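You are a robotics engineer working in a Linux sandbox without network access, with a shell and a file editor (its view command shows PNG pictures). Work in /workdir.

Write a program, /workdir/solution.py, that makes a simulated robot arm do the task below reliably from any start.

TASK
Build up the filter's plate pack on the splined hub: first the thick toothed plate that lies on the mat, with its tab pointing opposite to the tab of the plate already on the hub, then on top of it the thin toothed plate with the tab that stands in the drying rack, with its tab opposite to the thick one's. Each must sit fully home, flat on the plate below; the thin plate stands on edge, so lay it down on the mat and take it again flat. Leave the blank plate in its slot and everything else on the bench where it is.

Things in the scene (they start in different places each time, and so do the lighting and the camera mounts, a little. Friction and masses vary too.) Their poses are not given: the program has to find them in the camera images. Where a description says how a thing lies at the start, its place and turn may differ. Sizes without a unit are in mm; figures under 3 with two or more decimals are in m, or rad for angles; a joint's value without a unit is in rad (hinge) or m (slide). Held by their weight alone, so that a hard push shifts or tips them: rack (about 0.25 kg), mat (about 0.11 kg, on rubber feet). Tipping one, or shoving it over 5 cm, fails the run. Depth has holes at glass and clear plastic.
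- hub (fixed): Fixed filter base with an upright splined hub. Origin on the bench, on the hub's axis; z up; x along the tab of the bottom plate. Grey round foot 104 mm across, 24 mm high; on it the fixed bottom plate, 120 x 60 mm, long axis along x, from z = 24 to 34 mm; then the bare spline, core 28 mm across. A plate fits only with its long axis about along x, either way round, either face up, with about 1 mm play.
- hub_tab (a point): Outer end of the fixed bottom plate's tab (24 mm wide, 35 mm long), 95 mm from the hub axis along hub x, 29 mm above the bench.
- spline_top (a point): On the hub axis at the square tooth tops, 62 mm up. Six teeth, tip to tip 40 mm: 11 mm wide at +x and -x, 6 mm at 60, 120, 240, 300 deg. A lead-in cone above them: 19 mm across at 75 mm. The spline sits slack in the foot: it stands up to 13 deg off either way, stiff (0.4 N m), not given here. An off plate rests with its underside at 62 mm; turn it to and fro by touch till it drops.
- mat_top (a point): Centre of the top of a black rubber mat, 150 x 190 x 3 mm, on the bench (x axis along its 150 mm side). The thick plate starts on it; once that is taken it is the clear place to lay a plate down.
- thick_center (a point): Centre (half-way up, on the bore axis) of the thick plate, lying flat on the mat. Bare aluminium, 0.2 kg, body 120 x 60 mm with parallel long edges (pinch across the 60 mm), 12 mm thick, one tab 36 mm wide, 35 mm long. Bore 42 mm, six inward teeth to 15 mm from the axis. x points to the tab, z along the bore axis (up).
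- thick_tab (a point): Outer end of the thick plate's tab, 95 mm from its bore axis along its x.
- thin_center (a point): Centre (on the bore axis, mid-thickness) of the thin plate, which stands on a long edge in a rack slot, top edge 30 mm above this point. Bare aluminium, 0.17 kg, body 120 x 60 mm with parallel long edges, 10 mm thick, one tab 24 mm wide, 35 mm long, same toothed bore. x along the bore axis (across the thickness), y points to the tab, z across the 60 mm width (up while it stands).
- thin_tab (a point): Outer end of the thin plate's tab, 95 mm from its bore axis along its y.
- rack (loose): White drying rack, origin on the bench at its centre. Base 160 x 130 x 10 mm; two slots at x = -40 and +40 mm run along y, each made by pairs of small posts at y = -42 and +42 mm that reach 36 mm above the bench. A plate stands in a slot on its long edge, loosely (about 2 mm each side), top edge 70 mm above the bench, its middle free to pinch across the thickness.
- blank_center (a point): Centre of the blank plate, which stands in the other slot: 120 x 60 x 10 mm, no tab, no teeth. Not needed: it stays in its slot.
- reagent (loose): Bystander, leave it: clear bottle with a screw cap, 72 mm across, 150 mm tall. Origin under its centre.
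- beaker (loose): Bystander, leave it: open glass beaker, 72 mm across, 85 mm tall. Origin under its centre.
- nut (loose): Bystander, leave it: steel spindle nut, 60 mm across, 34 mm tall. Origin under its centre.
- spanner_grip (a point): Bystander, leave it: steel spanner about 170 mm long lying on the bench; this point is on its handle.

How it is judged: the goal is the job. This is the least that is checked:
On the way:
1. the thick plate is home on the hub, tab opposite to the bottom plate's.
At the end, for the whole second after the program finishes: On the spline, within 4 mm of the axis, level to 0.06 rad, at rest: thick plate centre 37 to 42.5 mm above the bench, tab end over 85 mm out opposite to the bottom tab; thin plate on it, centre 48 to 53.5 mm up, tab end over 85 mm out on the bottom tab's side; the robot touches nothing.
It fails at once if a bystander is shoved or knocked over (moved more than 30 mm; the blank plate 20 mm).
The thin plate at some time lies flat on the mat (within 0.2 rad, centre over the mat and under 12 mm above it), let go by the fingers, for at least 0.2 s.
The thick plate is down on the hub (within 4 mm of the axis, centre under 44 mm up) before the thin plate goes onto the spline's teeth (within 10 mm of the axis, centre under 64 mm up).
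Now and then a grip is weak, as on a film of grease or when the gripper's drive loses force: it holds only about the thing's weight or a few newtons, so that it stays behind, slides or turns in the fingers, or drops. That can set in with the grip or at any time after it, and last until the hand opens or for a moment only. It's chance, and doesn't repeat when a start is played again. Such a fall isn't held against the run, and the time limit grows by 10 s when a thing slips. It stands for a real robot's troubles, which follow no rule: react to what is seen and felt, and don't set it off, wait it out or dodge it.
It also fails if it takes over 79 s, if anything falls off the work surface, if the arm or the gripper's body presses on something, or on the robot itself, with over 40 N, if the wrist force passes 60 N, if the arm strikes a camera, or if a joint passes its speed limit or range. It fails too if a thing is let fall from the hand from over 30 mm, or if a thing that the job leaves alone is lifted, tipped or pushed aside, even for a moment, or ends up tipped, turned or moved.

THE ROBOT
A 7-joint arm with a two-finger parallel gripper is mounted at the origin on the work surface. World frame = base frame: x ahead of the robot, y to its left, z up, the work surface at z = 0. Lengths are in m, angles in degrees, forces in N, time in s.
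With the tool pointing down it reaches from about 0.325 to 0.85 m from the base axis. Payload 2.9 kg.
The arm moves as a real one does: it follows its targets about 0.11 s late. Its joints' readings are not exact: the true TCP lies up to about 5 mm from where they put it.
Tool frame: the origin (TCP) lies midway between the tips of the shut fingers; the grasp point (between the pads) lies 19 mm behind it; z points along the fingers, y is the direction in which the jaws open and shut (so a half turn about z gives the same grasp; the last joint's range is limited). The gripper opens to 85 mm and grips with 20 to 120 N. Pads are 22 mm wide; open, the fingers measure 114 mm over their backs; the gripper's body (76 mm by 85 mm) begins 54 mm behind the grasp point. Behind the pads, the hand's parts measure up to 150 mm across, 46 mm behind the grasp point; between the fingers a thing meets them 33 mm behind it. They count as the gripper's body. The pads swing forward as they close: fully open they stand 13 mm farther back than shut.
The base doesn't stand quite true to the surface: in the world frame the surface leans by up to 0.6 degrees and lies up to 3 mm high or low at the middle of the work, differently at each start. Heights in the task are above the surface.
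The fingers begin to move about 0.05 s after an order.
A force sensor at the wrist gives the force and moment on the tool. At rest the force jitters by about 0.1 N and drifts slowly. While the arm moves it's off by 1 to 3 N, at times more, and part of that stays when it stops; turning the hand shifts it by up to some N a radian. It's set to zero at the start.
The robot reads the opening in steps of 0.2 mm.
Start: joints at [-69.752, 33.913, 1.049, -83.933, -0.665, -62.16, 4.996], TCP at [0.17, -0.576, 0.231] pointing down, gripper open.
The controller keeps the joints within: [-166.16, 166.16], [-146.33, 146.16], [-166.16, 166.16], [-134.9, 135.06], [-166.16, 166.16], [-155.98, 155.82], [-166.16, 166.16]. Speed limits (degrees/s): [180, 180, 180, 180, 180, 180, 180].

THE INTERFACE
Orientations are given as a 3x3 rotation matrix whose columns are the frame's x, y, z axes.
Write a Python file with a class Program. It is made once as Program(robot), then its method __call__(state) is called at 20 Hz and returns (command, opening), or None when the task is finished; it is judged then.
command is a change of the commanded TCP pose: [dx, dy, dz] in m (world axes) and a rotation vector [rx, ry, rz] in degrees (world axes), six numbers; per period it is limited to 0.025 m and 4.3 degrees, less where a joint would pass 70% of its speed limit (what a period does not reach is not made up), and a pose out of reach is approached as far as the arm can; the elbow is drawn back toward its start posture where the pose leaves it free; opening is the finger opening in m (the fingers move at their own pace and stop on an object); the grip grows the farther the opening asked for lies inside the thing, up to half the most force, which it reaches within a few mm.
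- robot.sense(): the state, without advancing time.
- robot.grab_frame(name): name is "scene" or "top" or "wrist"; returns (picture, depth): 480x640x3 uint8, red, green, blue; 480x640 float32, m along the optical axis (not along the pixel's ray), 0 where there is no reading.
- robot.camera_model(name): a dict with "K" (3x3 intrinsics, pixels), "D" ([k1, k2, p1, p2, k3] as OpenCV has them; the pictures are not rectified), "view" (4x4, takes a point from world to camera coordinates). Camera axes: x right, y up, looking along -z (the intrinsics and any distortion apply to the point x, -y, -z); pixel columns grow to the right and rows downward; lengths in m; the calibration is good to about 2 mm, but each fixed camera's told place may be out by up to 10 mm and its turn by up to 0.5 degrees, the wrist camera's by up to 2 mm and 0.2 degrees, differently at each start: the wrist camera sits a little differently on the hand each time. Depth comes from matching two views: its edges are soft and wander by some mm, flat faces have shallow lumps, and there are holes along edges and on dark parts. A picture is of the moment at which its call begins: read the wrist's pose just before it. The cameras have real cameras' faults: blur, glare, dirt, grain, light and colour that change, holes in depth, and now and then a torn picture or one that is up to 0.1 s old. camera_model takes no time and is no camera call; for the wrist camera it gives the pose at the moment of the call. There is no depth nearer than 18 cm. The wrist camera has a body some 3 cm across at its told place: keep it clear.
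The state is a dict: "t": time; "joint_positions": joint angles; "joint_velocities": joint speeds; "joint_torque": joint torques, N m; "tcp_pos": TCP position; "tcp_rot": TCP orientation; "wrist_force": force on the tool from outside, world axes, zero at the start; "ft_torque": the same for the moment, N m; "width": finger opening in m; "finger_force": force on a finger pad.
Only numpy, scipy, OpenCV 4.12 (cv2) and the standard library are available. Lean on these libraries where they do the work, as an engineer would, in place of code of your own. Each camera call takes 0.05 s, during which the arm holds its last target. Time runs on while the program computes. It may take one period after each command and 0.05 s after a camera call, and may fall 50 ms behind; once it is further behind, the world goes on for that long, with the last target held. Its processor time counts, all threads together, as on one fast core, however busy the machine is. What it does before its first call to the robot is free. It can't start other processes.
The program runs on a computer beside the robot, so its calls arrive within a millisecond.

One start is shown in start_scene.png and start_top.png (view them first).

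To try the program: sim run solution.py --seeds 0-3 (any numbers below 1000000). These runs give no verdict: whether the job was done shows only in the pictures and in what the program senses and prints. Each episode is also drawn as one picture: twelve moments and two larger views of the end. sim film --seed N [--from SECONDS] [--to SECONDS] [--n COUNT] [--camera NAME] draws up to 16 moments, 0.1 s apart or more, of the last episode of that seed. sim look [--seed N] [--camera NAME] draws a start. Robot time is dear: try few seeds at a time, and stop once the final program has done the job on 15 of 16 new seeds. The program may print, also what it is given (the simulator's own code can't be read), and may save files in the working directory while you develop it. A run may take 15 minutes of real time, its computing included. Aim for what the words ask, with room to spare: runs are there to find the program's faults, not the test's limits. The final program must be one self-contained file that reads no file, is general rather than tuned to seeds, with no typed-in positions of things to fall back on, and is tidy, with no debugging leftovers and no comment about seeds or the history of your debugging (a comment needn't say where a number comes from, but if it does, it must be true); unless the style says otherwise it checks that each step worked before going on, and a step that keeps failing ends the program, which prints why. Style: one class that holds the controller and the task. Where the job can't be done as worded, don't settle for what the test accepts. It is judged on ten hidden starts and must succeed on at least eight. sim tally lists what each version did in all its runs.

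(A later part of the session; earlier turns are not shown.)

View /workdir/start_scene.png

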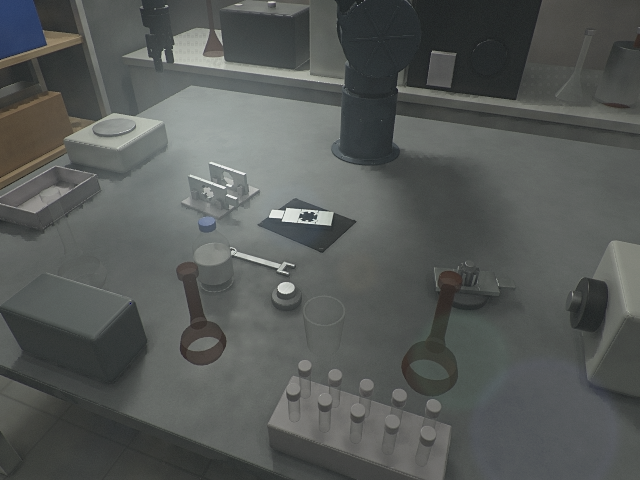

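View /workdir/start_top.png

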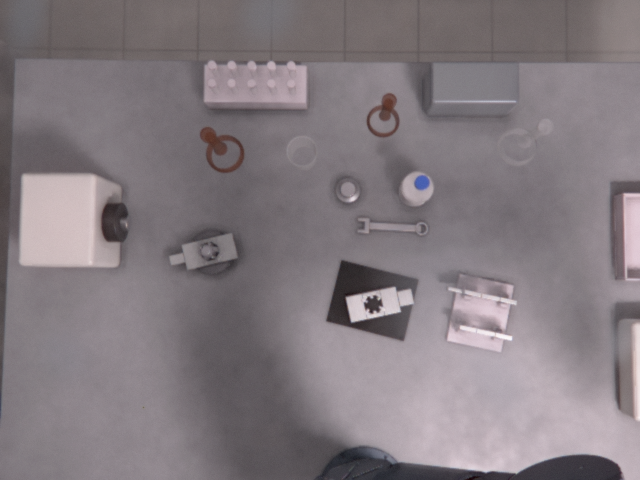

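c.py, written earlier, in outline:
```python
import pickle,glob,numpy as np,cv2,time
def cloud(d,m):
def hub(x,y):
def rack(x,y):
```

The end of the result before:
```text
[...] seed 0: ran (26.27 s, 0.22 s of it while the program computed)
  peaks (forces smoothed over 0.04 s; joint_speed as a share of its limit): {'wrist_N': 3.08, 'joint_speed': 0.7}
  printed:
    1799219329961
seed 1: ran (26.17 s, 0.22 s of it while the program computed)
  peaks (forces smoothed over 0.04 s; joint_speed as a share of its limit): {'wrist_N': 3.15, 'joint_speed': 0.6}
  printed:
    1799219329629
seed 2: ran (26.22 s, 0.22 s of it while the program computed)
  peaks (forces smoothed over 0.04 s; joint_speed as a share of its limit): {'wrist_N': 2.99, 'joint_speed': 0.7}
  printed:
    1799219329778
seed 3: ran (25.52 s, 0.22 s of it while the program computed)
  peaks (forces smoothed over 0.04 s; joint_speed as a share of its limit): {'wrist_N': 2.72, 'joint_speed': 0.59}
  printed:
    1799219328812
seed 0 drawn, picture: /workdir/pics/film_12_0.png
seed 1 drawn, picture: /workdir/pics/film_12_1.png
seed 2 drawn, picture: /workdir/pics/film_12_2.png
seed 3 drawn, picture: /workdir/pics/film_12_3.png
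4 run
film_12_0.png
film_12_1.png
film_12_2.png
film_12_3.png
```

```bash
cd /workdir; cat > v2.py <<'E'
import pickle,glob,numpy as np,cv2
from c import cloud
P=[pickle.load(open(f,'rb')) for f in sorted(glob.glob('d/q_*.pkl'))]
def hm(f):
    (im,d),m,_=f; w=cloud(d,m)
    o=cv2.applyColorMap(np.clip((w[...,2]+.01)/.09*255,0,255).astype(np.uint8),cv2.COLORMAP_TURBO); o[d==0]=0
    return o
cv2.imwrite('a.png',np.vstack([np.hstack([p[1][n][0][0][...,::-1] for n in('hub','mat','rack')]) for p in P]))
cv2.imwrite('b.png',np.vstack([np.hstack([hm(p[1][n]) for n in('hub','mat','rack')]) for p in P]))
E
python3 v2.py
cat > k.py <<'E'
import pickle,glob,numpy as np
from scipy.optimize import least_squares
from scipy.spatial.transform import Rotation as Ro
np.set_printoptions(precision=4,suppress=True,linewidth=200)
P=[pickle.load(open(f,'rb')) for f in sorted(glob.glob('d/q_*.pkl'))]
L=[l for p in P for l in p[0][::3]]
Q=np.radians([l[0]['joint_positions'] for l in L]); X=np.array([l[0]['tcp_pos'] for l in L]); R=np.array([l[0]['tcp_rot'] for l in L])
import itertools
def fk(Q,s):
    Rs=[np.tile(np.eye(3),(len(Q),1,1))]
    for i in range(7):
        ax=np.array([0,0,1.] if i%2==0 else [0,1.,0])*s[i]
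        Rs.append(Rs[-1]@Ro.from_rotvec(Q[:,i:i+1]*ax).as_matrix())
    return Rs
res=[]
for s in itertools.product([1,-1],repeat=7):
    Rs=fk(Q,s); E=Rs[-1].transpose(0,2,1)@R; res.append((E.std(0).sum(),s,E.mean(0)))
res.sort(key=lambda r:r[0]); print(res[:2])
Rs=fk(Q,res[0][1]); A=np.concatenate([Rs[i][:,:,c:c+1] for i in(0,2,4,6) for c in(2,)]+[Rs[i][:,:,0:1] for i in (1,2,3,4,5,6,7)]+[Rs[i][:,:,1:2] for i in (1,3,5,7)],2).reshape(-1,15)
c,r,*_=np.linalg.lstsq(A,X.ravel(),rcond=None); print(c,np.abs(A@c-X.ravel()).max())
for p in P[:1]:
  for st,pp,RR in p[0][::4][:-22]+p[0][-90::2]:
    print(round(st['t'],2),pp,((st['tcp_pos']-pp)*1000).round(1),np.degrees(Ro.from_matrix(st['tcp_rot']@RR.T).as_rotvec()).round(2),st['wrist_force'].round(1),st['ft_torque'].round(2),st['joint_positions'].round(0),round(st['width'],4))
E
python3 k.py
```

View /workdir/a.png

View /workdir/b.png

View /workdir/pics/film_12_0.png

```text
[(np.float64(7.242093679138576e-15), (1, 1, 1, -1, 1, -1, 1), array([[-1.,  0.,  0.],
       [-0., -1.,  0.],
       [ 0.,  0.,  1.]])), (np.float64(1.3365308595131424), (-1, 1, -1, -1, -1, -1, -1), array([[ 0.8784, -0.0728,  0.0347],
       [ 0.0728,  0.8796,  0.0013],
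       [-0.0347,  0.0013,  0.9988]]))]
[ 0.3713  0.4755  0.3737  0.3591 -0.      0.     -0.     -0.     -0.      0.      0.      0.1266 -0.0993 -0.074   0.    ] 1.0269562977782698e-15
0.0 [ 0.1699 -0.572   0.2299] [ 0.  0. -1.] [0. 0. 0.] [0. 0. 0.] [-0.   -0.   -0.01] [-70.  34.   1. -84.  -1. -62.   5.] 0.0854
0.47 [ 0.1699 -0.572   0.2464] [  0.1   0.  -15.5] [-0.05 -0.03 -0.  ] [-0.2 -0.4 -1.3] [ 0.01 -0.01 -0.  ] [-70.  34.   1. -84.  -1. -62.   5.] 0.085
0.67 [ 0.1699 -0.572   0.2589] [ 0.7 -2.4 -6.4] [-0.39 -0.11 -0.01] [0.3 0.1 0.1] [-0.01 -0.    0.  ] [-70.  33.   1. -83.  -1. -65.   5.] 0.085
0.87 [ 0.1699 -0.572   0.2589] [ 0.9 -3.5  3.7] [-0.56 -0.13  0.02] [ 0.2 -0.1 -0.2] [-0.    0.   -0.01] [-70.  32.   1. -82.  -1. -66.   5.] 0.085
1.07 [ 0.1699 -0.572   0.2589] [-0.1 -3.3  3.5] [-0.48 -0.08 -0.05] [ 0.  -0.1 -0.6] [0. 0. 0.] [-70.  32.   1. -82.  -1. -66.   5.] 0.085
1.27 [ 0.1699 -0.572   0.2589] [-0.2 -3.3  3.4] [-0.46 -0.07 -0.05] [-0.  -0.  -0.4] [0.   0.01 0.  ] [-70.  32.   1. -82.  -1. -66.   5.] 0.085
1.47 [ 0.1723 -0.5688  0.2583] [-2.6 -6.5  4. ] [-0.46 -0.06  0.32] [-0.  -0.1 -0.4] [ 0.02 -0.    0.01] [-70.  32.   1. -82.  -1. -66.   5.] 0.085
1.67 [ 0.1897 -0.5457  0.254 ] [-17.4 -26.5   7.1] [-0.27  0.11  2.04] [-1.3 -1.8  1.1] [-0.13  0.07 -0.  ] [-70.  32.   1. -82.  -1. -66.   7.] 0.085
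1.87 [ 0.22   -0.5055  0.2466] [-27.4 -38.2   6.9] [0.07 0.43 3.94] [-0.1 -1.  -0.5] [-0.04  0.01 -0.01] [-66.  31.  -0. -86.  -0. -64.  12.] 0.085
2.07 [ 0.2585 -0.4543  0.2372] [-32.6 -47.    9.8] [-0.05  0.45  5.06] [-1.3 -0.7  0.3] [-0.02  0.02  0.  ] [-59.  29.  -2. -90.   1. -61.  22.] 0.085
2.27 [ 0.3005 -0.3985  0.2268] [-34.2 -50.6  11.1] [-0.12  0.48  5.58] [ 0.9 -0.1 -0.2] [-0.    0.    0.01] [-51.  27.  -5. -95.   2. -58.  34.] 0.085
2.47 [ 0.3413 -0.3443  0.2168] [-32.1 -48.9  11.2] [-0.17  0.51  5.49] [-0.2 -0.2  0. ] [ 0.01 -0.01  0.  ] [-42.  26.  -6. -99.   3. -55.  48.] 0.085
2.67 [ 0.3763 -0.2978  0.2082] [-26.5 -42.1  10.6] [-0.23  0.49  4.8 ] [ 0.8  0.5 -2.2] [ 0.05 -0.02  0.  ] [ -33.   26.   -8. -101.    4.  -53.   62.] 0.085
2.87 [ 0.4007 -0.2653  0.2023] [-15.9 -31.   13.2] [-0.53  0.    3.5 ] [ 0.5 -0.1 -0.2] [ 0.06 -0.02 -0.  ] [ -26.   26.   -9. -102.    4.  -52.   73.] 0.085
3.07 [ 0.4099 -0.2531  0.2   ] [ -3.4 -13.7   9.9] [-0.48  0.02  1.58] [-0.1 -0.1  0. ] [ 0.07 -0.04  0.01] [ -21.   27.   -9. -102.    5.  -51.   81.] 0.085
3.27 [ 0.4099 -0.2531  0.2   ] [ 2.6 -5.6  6.9] [-0.49 -0.06  0.26] [ 0.5 -0.4 -0.2] [ 0.02 -0.03  0.  ] [ -20.   27.   -9. -102.    5.  -51.   83.] 0.085
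3.47 [ 0.4099 -0.2531  0.2   ] [-0.2 -4.8  3.8] [-0.37  0.2  -0.08] [-0.1 -0.2 -0.3] [ 0.03 -0.01 -0.01] [ -20.   27.   -9. -103.    5.  -50.   83.] 0.085
3.67 [ 0.4099 -0.2531  0.2   ] [-0.9 -4.6  3. ] [-0.37  0.24 -0.18] [-0.2 -0.3 -0.2] [0.   0.   0.01] [ -20.   28.   -9. -103.    5.  -50.   83.] 0.085
3.87 [ 0.4099 -0.2531  0.1937] [-1.3 -4.4  8.9] [-0.36  0.26 -0.26] [-0.3 -0.  -0.2] [0.02 0.01 0.01] [ -20.   28.   -9. -103.    5.  -50.   83.] 0.085
4.07 [ 0.4099 -0.2531  0.163 ] [ 1.6 -3.7 28.9] [-0.57 -0.02  0.01] [ 0.4 -0.6  0.9] [ 0.02 -0.02 -0.01] [ -20.   28.   -9. -103.    5.  -48.   83.] 0.085
4.27 [ 0.4099 -0.2531  0.15  ] [ 0.3 -1.2  9.4] [-0.34  0.42  0.15] [ 0.6 -0.2 -1.3] [ 0.01  0.   -0.  ] [ -20.   31.   -8. -105.    5.  -44.   83.] 0.085
4.47 [ 0.4099 -0.2531  0.15  ] [-0.3 -2.4  1.2] [-0.3   0.44  0.05] [ 0.1 -0.3  0.6] [-0.01 -0.01 -0.  ] [ -20.   32.   -8. -106.    6.  -43.   83.] 0.085
4.67 [ 0.4099 -0.2531  0.15  ] [-0.4 -3.2  0.8] [-0.27  0.4  -0.05] [ 0.1 -0.   0. ] [ 0.01 -0.   -0.  ] [ -20.   32.   -8. -106.    6.  -43.   83.] 0.085
4.87 [ 0.4099 -0.2531  0.15  ] [-0.4 -3.2  0.5] [-0.22  0.4  -0.08] [ 0.   0.  -0.1] [ 0.01 -0.03 -0.  ] [ -21.   32.   -8. -106.    6.  -43.   83.] 0.085
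5.12 [ 0.4099 -0.2531  0.163 ] [ -0.6  -2.8 -11.1] [-0.22  0.27 -0.09] [ 0.3 -0.3 -0.5] [ 0.01 -0.01  0.  ] [ -21.   32.   -8. -106.    6.  -43.   83.] 0.085
5.32 [ 0.4099 -0.2531  0.1937] [ -3.4  -0.5 -25.8] [ 0.07  0.4  -0.24] [-0.1 -0.5 -0.7] [0.02 0.03 0.  ] [ -21.   30.   -8. -105.    5.  -46.   83.] 0.085
5.52 [ 0.4099 -0.2531  0.2   ] [ 0.1 -2.4 -1.7] [-0.15 -0.2  -0.19] [-0.2 -0.   0.5] [ 0.    0.01 -0.01] [ -21.   27.   -8. -104.    5.  -49.   84.] 0.085
5.72 [ 0.4099 -0.2531  0.2   ] [-0.9 -3.9  2.5] [-0.25  0.02 -0.27] [-0.3 -0.  -0.1] [0.01 0.02 0.01] [ -21.   27.   -8. -103.    4.  -50.   84.] 0.085
5.92 [ 0.4099 -0.2531  0.2   ] [ 0.2 -3.4  3.4] [-0.33  0.04 -0.09] [-0.1 -0.1 -0.3] [ 0.01 -0.01  0.  ] [ -20.   27.   -8. -103.    4.  -50.   84.] 0.085
6.12 [ 0.4099 -0.2531  0.2   ] [ 0.1 -3.6  3.5] [-0.36  0.08 -0.08] [ 0.  -0.1 -0.2] [ 0.02 -0.01 -0.01] [ -20.   27.   -8. -103.    4.  -50.   84.] 0.085
6.37 [ 0.4195 -0.2335  0.2   ] [ -9.3 -22.8   3.6] [-0.44  0.14 -2.  ] [-0.7 -0.7 -0.4] [-0.06  0.04 -0.01] [ -20.   27.   -8. -103.    4.  -50.   84.] 0.085
6.57 [ 0.443 -0.185  0.2  ] [-17.9 -46.8   2.6] [-0.51  0.28 -4.25] [ 0.2 -0.5  0.2] [-0.03 -0.02 -0.  ] [ -17.   27.   -7. -103.    4.  -50.   85.] 0.085
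6.77 [ 0.4732 -0.123   0.2   ] [-23.2 -55.5   0.5] [-0.44  0.51 -5.14] [0.6 0.6 0.2] [-0.02 -0.01  0.  ] [ -11.   27.   -6. -104.    3.  -50.   88.] 0.085
6.97 [ 0.5024 -0.0629  0.2   ] [-25.9 -51.8  -0.6] [-0.44  0.54 -4.84] [-0.2  1.  -1.1] [ 0.03  0.05 -0.  ] [  -5.   27.   -4. -103.    1.  -50.   91.] 0.085
7.17 [ 0.5231 -0.0201  0.2   ] [-16.6 -37.    3.9] [-0.47 -0.04 -3.32] [-0.1  0.1 -0.8] [ 0.07 -0.03 -0.01] [   0.   27.   -1. -101.    0.  -51.   93.] 0.085
7.37 [ 0.5287 -0.0087  0.2   ] [ -4.3 -10.7   2.7] [-0.42  0.06 -0.73] [ 0.7  0.9 -0.1] [ 0.1  -0.04  0.  ] [  3.  28.   0. -99.  -1. -52.  94.] 0.085
7.57 [ 0.5287 -0.0087  0.2   ] [-0.7 -4.   2.1] [-0.42  0.13 -0.08] [ 0.  -0.5 -0.5] [-0.01  0.    0.01] [  4.  29.   0. -99.  -1. -53.  95.] 0.085
7.77 [ 0.5287 -0.0087  0.2   ] [ 0.6 -2.5  2.5] [-0.44  0.05  0.14] [ 0.1  0.2 -0.3] [ 0.06 -0.01  0.  ] [  4.  29.   0. -98.  -1. -53.  94.] 0.085
7.97 [ 0.5287 -0.0087  0.2   ] [ 0.1 -4.   2.5] [-0.49  0.07  0.02] [-0.  -0.1 -0.3] [ 0.01 -0.    0.01] [  4.  29.  -0. -98.  -0. -53.  94.] 0.085
8.17 [ 0.5287 -0.0087  0.1741] [-0.3 -3.7 28. ] [-0.43  0.12 -0.02] [-0.  -0.2  0.1] [ 0.02 -0.01 -0.01] [  4.  29.  -1. -98.  -0. -53.  94.] 0.085
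8.37 [ 0.5287 -0.0087  0.1126] [ 5.8 -3.2 56.9] [-0.39 -0.46 -0.01] [ 0.2 -0.5  1.5] [ 0.02 -0.04  0.  ] [   5.   32.   -1. -100.    0.  -48.   94.] 0.085
8.57 [ 0.5287 -0.0087  0.1   ] [-0.  -2.9  8.7] [-0.39  0.64  0.  ] [ 0.5  0.1 -2.8] [ 0.02 -0.01 -0.  ] [   5.   37.   -1. -102.    0.  -41.   94.] 0.085
8.77 [ 0.5287 -0.0087  0.1   ] [ 0.9 -3.6  1.6] [-0.44  0.31 -0.03] [0.4 0.1 0.4] [ 0.02 -0.04 -0.  ] [   5.   38.   -1. -102.    1.  -40.   93.] 0.085
8.97 [ 0.5287 -0.0087  0.1   ] [-0.7 -3.5  0.6] [-0.41  0.33 -0.04] [ 0.2 -0.1 -0.6] [ 0.   -0.01  0.  ] [   5.   38.   -2. -102.    1.  -40.   93.] 0.085
9.17 [ 0.5287 -0.0087  0.1   ] [-0.5 -3.5  1.8] [-0.39  0.19 -0.06] [ 0.  -0.1 -0.1] [ 0.01 -0.01 -0.  ] [   5.   38.   -2. -102.    1.  -40.   93.] 0.085
9.42 [ 0.5287 -0.0087  0.1417] [ -0.3  -3.4 -37.2] [-0.36 -0.02 -0.06] [ 0.7  0.  -2.1] [ 0.02 -0.09  0.01] [   5.   38.   -2. -102.    1.  -40.   93.] 0.085
9.62 [ 0.5287 -0.0087  0.1966] [ -4.   -3.5 -43.8] [-0.32  0.33 -0.11] [-0.5 -0.3 -0. ] [0.   0.01 0.  ] [   6.   33.   -2. -101.    1.  -46.   93.] 0.085
9.82 [ 0.5287 -0.0087  0.2   ] [ 1.  -2.5  2.5] [-0.13 -0.74 -0.1 ] [ 0.3 -0.   2.1] [ 0.02 -0.01  0.01] [  6.  29.  -2. -98.   1. -52.  93.] 0.085
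10.02 [ 0.5287 -0.0087  0.2   ] [-0.5 -2.2  4.6] [-0.15 -0.33 -0.08] [0.1 0.3 0.3] [ 0.02 -0.02  0.  ] [  6.  29.  -2. -98.   1. -53.  93.] 0.085
10.22 [ 0.5287 -0.0087  0.2   ] [-0.3 -2.8  3. ] [-0.24 -0.06 -0.12] [-0.  -0.2 -0.4] [ 0.01 -0.01 -0.01] [  6.  30.  -3. -98.   1. -53.  93.] 0.085
10.42 [ 0.528  -0.0075  0.2   ] [ 0.3 -4.3  2.1] [-0.31  0.07 -0.18] [-0.3 -0.3 -0.5] [ 0.01 -0.01 -0.  ] [  6.  30.  -3. -97.   1. -53.  93.] 0.085
10.67 [0.5136 0.0182 0.2   ] [ 14.5 -26.4   2.5] [-0.43  0.06 -1.06] [ 0.6 -1.5 -0.1] [-0.07 -0.06  0.01] [  7.  30.  -3. -97.   1. -53.  93.] 0.085
10.87 [0.4858 0.0678 0.2   ] [ 20.4 -44.7  -1.5] [-0.68  0.98 -1.62] [ 0.2 -0.9 -0.6] [-0.03 -0.06 -0.  ] [  11.   29.   -3. -100.    1.  -52.   96.] 0.085
11.07 [0.4518 0.1285 0.2   ] [ 26.1 -52.6   0.3] [-0.77  0.74 -1.85] [ 0.4  0.1 -0.8] [ 0.   -0.03 -0.01] [  18.   26.   -4. -104.    1.  -51.  100.] 0.085
11.27 [0.4188 0.1876 0.2   ] [ 24.9 -51.1   1.2] [-0.76  0.62 -1.94] [-0.5  0.1 -0.9] [ 0.04 -0.01  0.  ] [  26.   24.   -4. -107.    1.  -49.  106.] 0.085
11.47 [0.3937 0.2324 0.2   ] [ 18.8 -41.7   2. ] [-0.89  0.47 -1.7 ] [-1.   0.1 -0.5] [ 0.05  0.02 -0.01] [  34.   23.   -3. -109.    1.  -49.  112.] 0.085
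11.67 [0.3837 0.2502 0.2   ] [  6.3 -18.9   1.8] [-0.9   0.43 -0.68] [-0.2  0.5 -0.6] [0.1  0.02 0.  ] [  39.   23.   -3. -109.    1.  -49.  117.] 0.085
11.87 [0.3837 0.2502 0.2   ] [ 0.3 -5.5  1.6] [-0.72  0.18 -0.05] [ 0.3  0.  -0.5] [ 0.03 -0.01  0.01] [  41.   23.   -3. -109.    1.  -48.  118.] 0.085
12.07 [0.3837 0.2502 0.2   ] [-0.  -3.5  1.6] [-0.65  0.08  0.17] [-0.1 -0.1 -0.5] [0.03 0.01 0.  ] [  41.   23.   -3. -109.    1.  -48.  118.] 0.085
12.27 [0.3837 0.2502 0.2   ] [-0.9 -4.5  1.9] [-0.55  0.09 -0.02] [-0.  -0.2 -0.2] [ 0.01 -0.    0.  ] [  41.   23.   -3. -109.    1.  -48.  118.] 0.085
12.47 [0.3837 0.2502 0.1918] [-1.9 -5.  10.4] [-0.49  0.11 -0.05] [-0.1 -0.3 -0.4] [ 0.02 -0.   -0.01] [  42.   23.   -4. -109.    2.  -48.  117.] 0.085
12.67 [0.3837 0.2502 0.1519] [ 6.3  1.7 42.7] [ 0.49 -1.08 -0.01] [1.1 1.  2.1] [ 0.08 -0.07  0.  ] [  42.   24.   -4. -109.    2.  -46.  117.] 0.085
12.87 [0.3837 0.2502 0.135 ] [ 3.7  0.3 17.5] [ 0.1  -0.54 -0.01] [-0.1 -0.  -1.7] [0.01 0.   0.  ] [  42.   28.   -4. -111.    3.  -40.  116.] 0.085
13.07 [0.3837 0.2502 0.135 ] [ 1.9 -1.9  4.5] [-0.2  -0.21 -0.05] [-0.2  0.1 -0.5] [0.02 0.01 0.  ] [  42.   29.   -4. -112.    3.  -39.  116.] 0.085
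13.27 [0.3837 0.2502 0.135 ] [ 1.6 -1.9  5. ] [-0.14 -0.28 -0.04] [-0.1 -0.1 -0.2] [ 0.01 -0.01 -0.  ] [  42.   29.   -5. -112.    3.  -39.  116.] 0.085
13.47 [0.3837 0.2502 0.135 ] [ 0.2 -3.1  3. ] [-0.31 -0.08 -0.05] [ 0.2 -0.  -0.2] [ 0.01 -0.   -0.  ] [  43.   30.   -5. -112.    3.  -39.  116.] 0.085
13.72 [0.3837 0.2502 0.1519] [ -0.8  -4.1 -14.8] [-0.42  0.03 -0.07] [ 0.  -0.  -0.4] [ 0.02 -0.01  0.  ] [  43.   30.   -5. -112.    4.  -39.  115.] 0.085
13.92 [0.3837 0.2502 0.1918] [ -5.4  -7.1 -37.8] [-0.94  0.81 -0.08] [ 0.1 -0.1 -1.1] [ 0.01 -0.02  0.01] [  43.   28.   -6. -111.    4.  -42.  115.] 0.085
14.12 [0.3837 0.2502 0.2   ] [-3.1 -3.2 -7.2] [-0.21  0.33 -0.24] [-0.9  0.3  1. ] [ 0.03  0.02 -0.02] [  44.   25.   -6. -109.    4.  -47.  116.] 0.085
14.32 [0.3837 0.2502 0.2   ] [-2.3 -3.9 -0.9] [-0.42  0.28 -0.12] [-0.1 -0.2 -0.7] [0.01 0.   0.  ] [  44.   24.   -6. -108.    3.  -48.  116.] 0.085
14.52 [0.3837 0.2502 0.2   ] [-1.  -3.9  0.7] [-0.44  0.16 -0.13] [-0.2 -0.  -0.2] [ 0.02 -0.01  0.  ] [  44.   24.   -7. -108.    3.  -48.  116.] 0.085
14.72 [0.3837 0.2502 0.2   ] [-0.4 -3.8  1.4] [-0.46  0.08 -0.14] [-0.4  0.1 -0.3] [ 0.02  0.   -0.  ] [  44.   24.   -7. -108.    3.  -48.  116.] 0.085
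14.97 [0.393  0.2302 0.2   ] [-9.  15.3  2. ] [-0.5   0.01  0.97] [-0.6  0.3 -0.5] [ 0.03  0.02 -0.  ] [  44.   24.   -7. -108.    3.  -48.  115.] 0.085
15.17 [0.4158 0.1808 0.2   ] [-18.   39.2   3.8] [-0.53 -0.16  2.3 ] [0.2 1.2 1.4] [ 0.08  0.02 -0.01] [  41.   24.   -8. -108.    3.  -48.  112.] 0.085
15.37 [0.4449 0.1176 0.2   ] [-23.6  48.2   5.3] [-0.47 -0.21  2.58] [ 0.   0.6 -0.6] [0.   0.08 0.01] [  34.   24.   -9. -108.    4.  -48.  106.] 0.085
15.57 [0.4732 0.0564 0.2   ] [-20.4  46.2   8.8] [-0.32 -0.68  2.37] [ 0.1 -0.4 -0.4] [ 0.02  0.01 -0.  ] [  26.   25.  -10. -106.    5.  -49.  100.] 0.085
15.77 [0.4933 0.0129 0.2   ] [-13.7  30.2   8.2] [-0.48 -0.58  1.62] [ 0.2 -0.6 -0.9] [-0.02 -0.02  0.  ] [  18.   27.  -10. -103.    5.  -50.   94.] 0.085
15.97 [0.4987 0.0013 0.2   ] [-2.4  0.7  8.1] [-0.68 -0.53  0.17] [ 0.9 -1.8 -0.5] [-0.09 -0.03 -0.01] [  13.   28.  -10. -101.    5.  -51.   91.] 0.085
16.17 [0.4987 0.0013 0.2   ] [ 0.1 -4.7  5.4] [-0.55 -0.22 -0.02] [-0.2  0.1 -0.5] [0.04 0.02 0.  ] [  12.   29.   -9. -100.    5.  -51.   91.] 0.085
16.37 [0.4987 0.0013 0.2   ] [ 0.4 -3.1  3.8] [-0.41 -0.08  0.11] [-0.1 -0.2 -0.1] [ 0.    0.02 -0.02] [  12.   29.   -9. -100.    5.  -51.   91.] 0.085
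16.57 [0.4987 0.0013 0.2   ] [ 0.7 -2.8  3.1] [-0.3  -0.03  0.01] [-0.  -0.1 -0.2] [ 0.01 -0.01  0.01] [  12.   29.   -9. -100.    5.  -51.   91.] 0.085
16.77 [0.4987 0.0013 0.2   ] [ 1.  -2.4  2.8] [-0.22  2.27 -0.14] [-0.1 -0.2 -0.2] [ 0.02 -0.    0.  ] [  11.   29.   -9. -100.    5.  -51.   91.] 0.0793
16.97 [0.4987 0.0013 0.2   ] [-0.8 -3.8 -4.3] [-0.4   8.06 -0.14] [ 0.3  0.7 -0.3] [0.06 0.03 0.01] [  12.   28.   -9. -104.    5.  -46.   91.] 0.0511
17.17 [0.4987 0.0013 0.2   ] [ 0.3 -4.5 -2.2] [-0.4  10.25 -0.33] [ 0.5  0.2 -0.8] [ 0.02  0.18 -0.  ] [  15.   24.  -12. -112.    6.  -32.   91.] 0.0197
17.37 [0.4987 0.0013 0.2   ] [ 0.9 -3.1 -0.9] [-0.21  9.93 -0.24] [ 0.  -0.7 -0.3] [-0.01  0.39  0.  ] [  19.   21.  -14. -123.    9.  -13.   89.] 0.0099
17.57 [0.4987 0.0013 0.2   ] [-2.8 -2.1 -3.7] [-0.5   8.14  0.3 ] [-1.3  0.5 -0.9] [0.04 0.61 0.02] [  18.   19.  -10. -133.   16.    6.   82.] 0.0099
17.77 [0.4987 0.0013 0.2   ] [10.3  4.9 11. ] [ 0.03  5.09 -0.99] [ 2.  -0.   1.2] [ 0.    0.41 -0.  ] [  14.   17.   -5. -134.   28.   12.   71.] 0.0099
17.97 [0.4987 0.0013 0.2   ] [11.9  5.9 15.2] [-0.5   3.84 -1.16] [-0.2 -0.3 -0.2] [ 0.02  0.61 -0.01] [  17.   18.   -7. -135.   27.   14.   73.] 0.0099
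18.17 [0.4987 0.0013 0.2   ] [11.1  5.3 14.7] [-0.72  3.77 -1.11] [ 0.2 -0.4 -0.1] [0.01 0.6  0.  ] [  18.   18.   -8. -135.   27.   14.   74.] 0.0099
18.37 [0.4987 0.0013 0.2   ] [11.   5.3 14.9] [-0.79  3.71 -1.07] [ 0.2 -0.3  0. ] [ 0.01  0.6  -0.01] [  18.   18.   -8. -135.   27.   14.   74.] 0.0099
18.62 [0.4987 0.0013 0.1741] [11.3  5.3 40.7] [-0.76  3.63 -1.15] [-0.1 -0.3  0.2] [ 0.01  0.62 -0.02] [  18.   18.   -8. -135.   26.   15.   74.] 0.0099
18.82 [0.4987 0.0013 0.1059] [24.6 11.7 84.3] [-0.84  3.51 -1.94] [-0.3 -0.3  1.4] [0.02 0.51 0.01] [  21.   24.  -10. -135.   21.   20.   83.] 0.0099
19.02 [0.4987 0.0013 0.08  ] [33.6 18.3 42. ] [-2.06  5.31 -1.95] [ 0.2  0.9 -2. ] [0.1  0.66 0.03] [  27.   40.  -15. -135.   11.   31.   99.] 0.0099
19.22 [0.4987 0.0013 0.08  ] [31.4 18.3 19.1] [-2.55  6.12 -1.85] [-0.3 -0.3 -1. ] [0.06 0.64 0.01] [  30.   45.  -18. -135.    6.   35.  106.] 0.0099
19.42 [0.4987 0.0013 0.08  ] [33.9 19.1 26.3] [-2.03  5.38 -2.03] [-0.  -0.1  0.2] [0.07 0.55 0.02] [  30.   45.  -18. -135.    6.   35.  106.] 0.0099
19.62 [0.4987 0.0013 0.08  ] [34.6 18.9 28.4] [-1.94  5.18 -2.1 ] [-0.1 -0.4 -0.3] [ 0.03  0.59 -0.02] [  30.   44.  -18. -135.    6.   35.  106.] 0.0099
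19.72 [0.4989 0.0013 0.08  ] [34.3 18.8 28.4] [-1.94  5.18 -2.1 ] [ 0.1 -0.1 -0.2] [ 0.05  0.58 -0.01] [  30.   44.  -18. -135.    6.   35.  106.] 0.0099
19.82 [0.4993 0.0013 0.08  ] [33.9 18.7 28.4] [-1.95  5.18 -2.11] [ 0.  -0.2 -0.2] [0.06 0.58 0.  ] [  30.   44.  -18. -135.    6.   35.  106.] 0.0099
19.92 [0.4997 0.0013 0.08  ] [33.5 18.6 28.5] [-1.96  5.18 -2.12] [-0.  -0.1 -0.2] [0.04 0.59 0.01] [  30.   44.  -18. -135.    6.   35.  106.] 0.0099
20.02 [0.5001 0.0013 0.08  ] [33.1 18.5 28.5] [-1.96  5.18 -2.12] [ 0.1  0.1 -0.1] [0.05 0.57 0.01] [  30.   44.  -18. -135.    6.   35.  106.] 0.0099
20.12 [0.5005 0.0013 0.08  ] [32.8 18.8 28.5] [-1.98  5.19 -2.03] [ 0.  -0.1 -0.4] [0.05 0.57 0.  ] [  30.   44.  -18. -135.    6.   35.  106.] 0.0099
20.22 [0.5009 0.0013 0.08  ] [32.4 18.8 28.5] [-1.98  5.19 -2.03] [-0.1 -0.2 -0.2] [0.04 0.58 0.  ] [  30.   44.  -18. -135.    6.   35.  106.] 0.0099
20.32 [0.5013 0.0013 0.08  ] [32.  18.7 28.5] [-1.99  5.19 -2.04] [-0.2 -0.1 -0.3] [0.03 0.58 0.01] [  30.   44.  -18. -135.    6.   35.  106.] 0.0099
20.42 [0.5017 0.0013 0.08  ] [32.2 18.8 28.8] [-1.98  5.14 -2.04] [-0.6 -0.5 -0.6] [ 0.02  0.63 -0.  ] [  30.   44.  -18. -135.    6.   35.  106.] 0.0099
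20.52 [0.5013 0.0013 0.08  ] [34.9 19.7 29.6] [-1.92  4.94 -1.98] [-0.1 -0.2 -0.1] [ 0.04  0.58 -0.01] [  30.   44.  -18. -135.    6.   35.  106.] 0.0099
20.62 [0.5009 0.0013 0.08  ] [36.  20.3 29.7] [-1.91  4.92 -1.89] [ 0.5 -0.  -0.1] [ 0.05  0.56 -0.  ] [  30.   44.  -18. -135.    6.   35.  106.] 0.0099
20.72 [0.5005 0.0013 0.08  ] [35.5 19.9 29. ] [-1.91  5.08 -1.97] [-0.5 -0.3 -0.1] [ 0.05  0.59 -0.01] [  30.   44.  -18. -135.    6.   35.  106.] 0.0099
20.82 [0.5001 0.0013 0.08  ] [36.  19.8 29.1] [-1.89  5.06 -2.01] [-0.2  0.  -0.2] [0.07 0.6  0.02] [  30.   44.  -18. -135.    6.   35.  106.] 0.0099
20.92 [0.4997 0.0013 0.08  ] [36.4 18.8 29.6] [-1.9   5.03 -2.13] [ 0.1 -0.1 -0.1] [0.04 0.59 0.01] [  30.   44.  -18. -135.    6.   35.  106.] 0.0099
21.02 [0.4993 0.0013 0.08  ] [36.9 18.3 29.8] [-1.86  5.01 -2.25] [-0.1  0.  -0.4] [ 0.04  0.58 -0.01] [  30.   44.  -18. -135.    6.   35.  106.] 0.0099
21.12 [0.4989 0.0013 0.08  ] [37.5 17.9 30.2] [-1.81  4.99 -2.29] [ 0.1  0.3 -0.1] [0.06 0.58 0.01] [  30.   44.  -18. -135.    6.   35.  107.] 0.0099
21.22 [0.4987 0.0015 0.08  ] [37.5 16.  30.4] [-1.78  5.03 -2.52] [ 0.2 -0.3  0.1] [ 0.01  0.56 -0.03] [  30.   44.  -19. -135.    5.   35.  107.] 0.0099
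21.32 [0.4987 0.0019 0.08  ] [35.6 15.8 28.8] [-1.93  5.3  -2.41] [-0.1  0.3 -0.3] [0.06 0.58 0.  ] [  30.   45.  -19. -135.    5.   35.  108.] 0.0099
21.42 [0.4987 0.0023 0.08  ] [34.3 16.1 27.5] [-2.04  5.37 -2.31] [ 0.  -0.2 -0.1] [ 0.04  0.59 -0.  ] [  31.   45.  -19. -135.    5.   35.  108.] 0.0099
21.52 [0.4987 0.0027 0.08  ] [34.2 17.2 27.4] [-2.02  5.36 -2.17] [ 0.3  0.2 -0.1] [0.04 0.56 0.02] [  31.   45.  -19. -135.    5.   35.  108.] 0.0099
21.62 [0.4987 0.0031 0.08  ] [34.1 16.5 27.4] [-2.18  5.37 -2.03] [-0.1 -0.6 -0.3] [ 0.03  0.59 -0.02] [  31.   45.  -19. -135.    5.   35.  108.] 0.0099
21.72 [0.4987 0.0035 0.08  ] [34.1 15.5 27.6] [-2.26  5.31 -2.11] [ 0.3 -0.   0.5] [0.05 0.56 0.02] [  31.   45.  -19. -135.    5.   35.  108.] 0.0099
21.82 [0.4987 0.0039 0.08  ] [33.9 15.1 27.4] [-2.23  5.3  -2.21] [ 0.2 -0.1  0.3] [ 0.05  0.58 -0.  ] [  31.   45.  -19. -135.    5.   35.  108.] 0.0099
21.92 [0.4987 0.0043 0.08  ] [33.6 15.7 26.6] [-2.24  5.34 -2.13] [-0.1 -0.6 -0.1] [ 0.01  0.58 -0.02] [  31.   45.  -19. -135.    5.   35.  107.] 0.0099
22.02 [0.4987 0.0039 0.08  ] [34.  18.7 26.7] [-2.11  5.25 -2.  ] [ 0.1  0.5 -0.5] [0.06 0.58 0.01] [  31.   45.  -19. -135.    6.   35.  107.] 0.0099
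22.12 [0.4987 0.0035 0.08  ] [34.5 19.6 27.9] [-2.04  5.12 -1.98] [-0.  -0.4 -0.4] [0.04 0.57 0.  ] [  31.   45.  -19. -135.    6.   35.  107.] 0.0099
22.22 [0.4987 0.0031 0.08  ] [34.8 20.2 28.6] [-1.99  5.05 -1.97] [-0.1 -0.3 -0.3] [0.03 0.58 0.  ] [  31.   45.  -19. -135.    6.   35.  107.] 0.0099
22.32 [0.4987 0.0027 0.08  ] [34.9 20.8 28.8] [-1.97  5.03 -1.96] [ 0.1 -0.1 -0.1] [0.05 0.58 0.  ] [  31.   45.  -19. -135.    6.   35.  107.] 0.0099
22.42 [0.4987 0.0023 0.08  ] [34.9 21.2 28.8] [-1.97  5.03 -1.97] [-0.1  0.2 -0.1] [0.07 0.6  0.02] [  31.   45.  -19. -135.    6.   35.  107.] 0.0099
22.52 [0.4987 0.0019 0.08  ] [34.9 20.3 28.8] [-1.97  5.04 -2.1 ] [-0.1 -0.5 -0. ] [ 0.03  0.58 -0.02] [  31.   45.  -19. -135.    6.   35.  107.] 0.0099
22.62 [0.4987 0.0015 0.08  ] [35.2 21.2 28.6] [-1.88  5.09 -2.02] [ 0.2 -0.3 -0.1] [ 0.04  0.56 -0.  ] [  31.   45.  -19. -135.    6.   35.  107.] 0.0099
22.72 [0.4987 0.0013 0.0802] [35.3 22.7 28.1] [-1.69  5.15 -1.93] [ 0.4  0.4 -0. ] [0.07 0.57 0.03] [  31.   45.  -19. -135.    5.   35.  108.] 0.0099
22.82 [0.4987 0.0013 0.0806] [34.6 19.9 28.7] [-1.7   5.2  -2.16] [-0.6 -0.8 -0.2] [ 0.    0.62 -0.03] [  31.   45.  -19. -135.    5.   35.  108.] 0.0099
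22.92 [0.4987 0.0013 0.081 ] [34.8 18.5 29.1] [-1.76  5.14 -2.26] [ 0.1  0.3 -0.1] [0.07 0.58 0.02] [  31.   45.  -19. -135.    5.   35.  108.] 0.0099
23.02 [0.4987 0.0013 0.0814] [34.7 18.4 28.7] [-1.93  5.14 -2.08] [ 0.4 -0.3 -0.2] [ 0.03  0.58 -0.02] [  31.   45.  -19. -135.    5.   35.  108.] 0.0099
23.12 [0.4987 0.0013 0.0818] [34.7 18.5 28.2] [-2.    5.15 -1.99] [ 0.3  0.1 -0.3] [0.05 0.59 0.01] [  31.   45.  -19. -135.    5.   35.  108.] 0.0099
23.22 [0.4987 0.0013 0.0822] [34.7 18.1 27.9] [-2.16  5.13 -1.91] [ 0.4  0.4 -0.1] [0.07 0.57 0.02] [  31.   45.  -19. -135.    5.   35.  107.] 0.0099
23.32 [0.4987 0.0013 0.0826] [33.7 16.7 26.3] [-2.23  5.29 -2.11] [ 0.5 -0.5 -0.1] [ 0.02  0.6  -0.01] [  31.   45.  -19. -135.    5.   35.  107.] 0.0099
23.42 [0.4987 0.0013 0.083 ] [33.  17.2 25.2] [-2.22  5.46 -2.08] [ 0.1 -0.3 -0.5] [ 0.05  0.6  -0.01] [  31.   45.  -19. -135.    5.   35.  107.] 0.0099
23.52 [0.4987 0.0013 0.0826] [33.2 17.6 26.8] [-2.19  5.38 -2.05] [ 0.1  0.1 -0.4] [0.06 0.59 0.01] [  30.   45.  -19. -135.    5.   35.  107.] 0.0099
23.62 [0.4987 0.0013 0.0822] [33.8 17.9 28.4] [-2.02  5.27 -2.14] [ 0.3  0.  -0. ] [0.05 0.57 0.01] [  30.   44.  -19. -135.    6.   34.  107.] 0.0099
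23.72 [0.4987 0.0013 0.0818] [33.9 18.1 28.8] [-1.99  5.25 -2.14] [ 0.  -0.  -0.3] [0.04 0.58 0.  ] [  30.   44.  -19. -135.    6.   34.  107.] 0.0099
23.82 [0.4987 0.0013 0.0814] [33.9 18.1 29.3] [-1.99  5.24 -2.14] [ 0.1  0.2 -0. ] [ 0.05  0.57 -0.  ] [  30.   44.  -19. -135.    6.   34.  107.] 0.0099
23.92 [0.4987 0.0013 0.081 ] [33.9 18.1 29.7] [-1.98  5.25 -2.15] [-0.1  0.1 -0. ] [0.05 0.58 0.  ] [  30.   44.  -19. -135.    6.   34.  107.] 0.0099
24.02 [0.4987 0.0013 0.0806] [33.9 18.1 30.1] [-1.81  5.25 -2.34] [ 0.1  0.1 -0.1] [0.05 0.58 0.01] [  30.   44.  -19. -135.    6.   34.  107.] 0.0099
24.12 [0.4987 0.0013 0.0802] [33.5 17.9 29.6] [-1.67  5.33 -2.55] [-0.1  0.1  0. ] [0.04 0.56 0.  ] [  30.   44.  -19. -135.    6.   34.  107.] 0.0099
```

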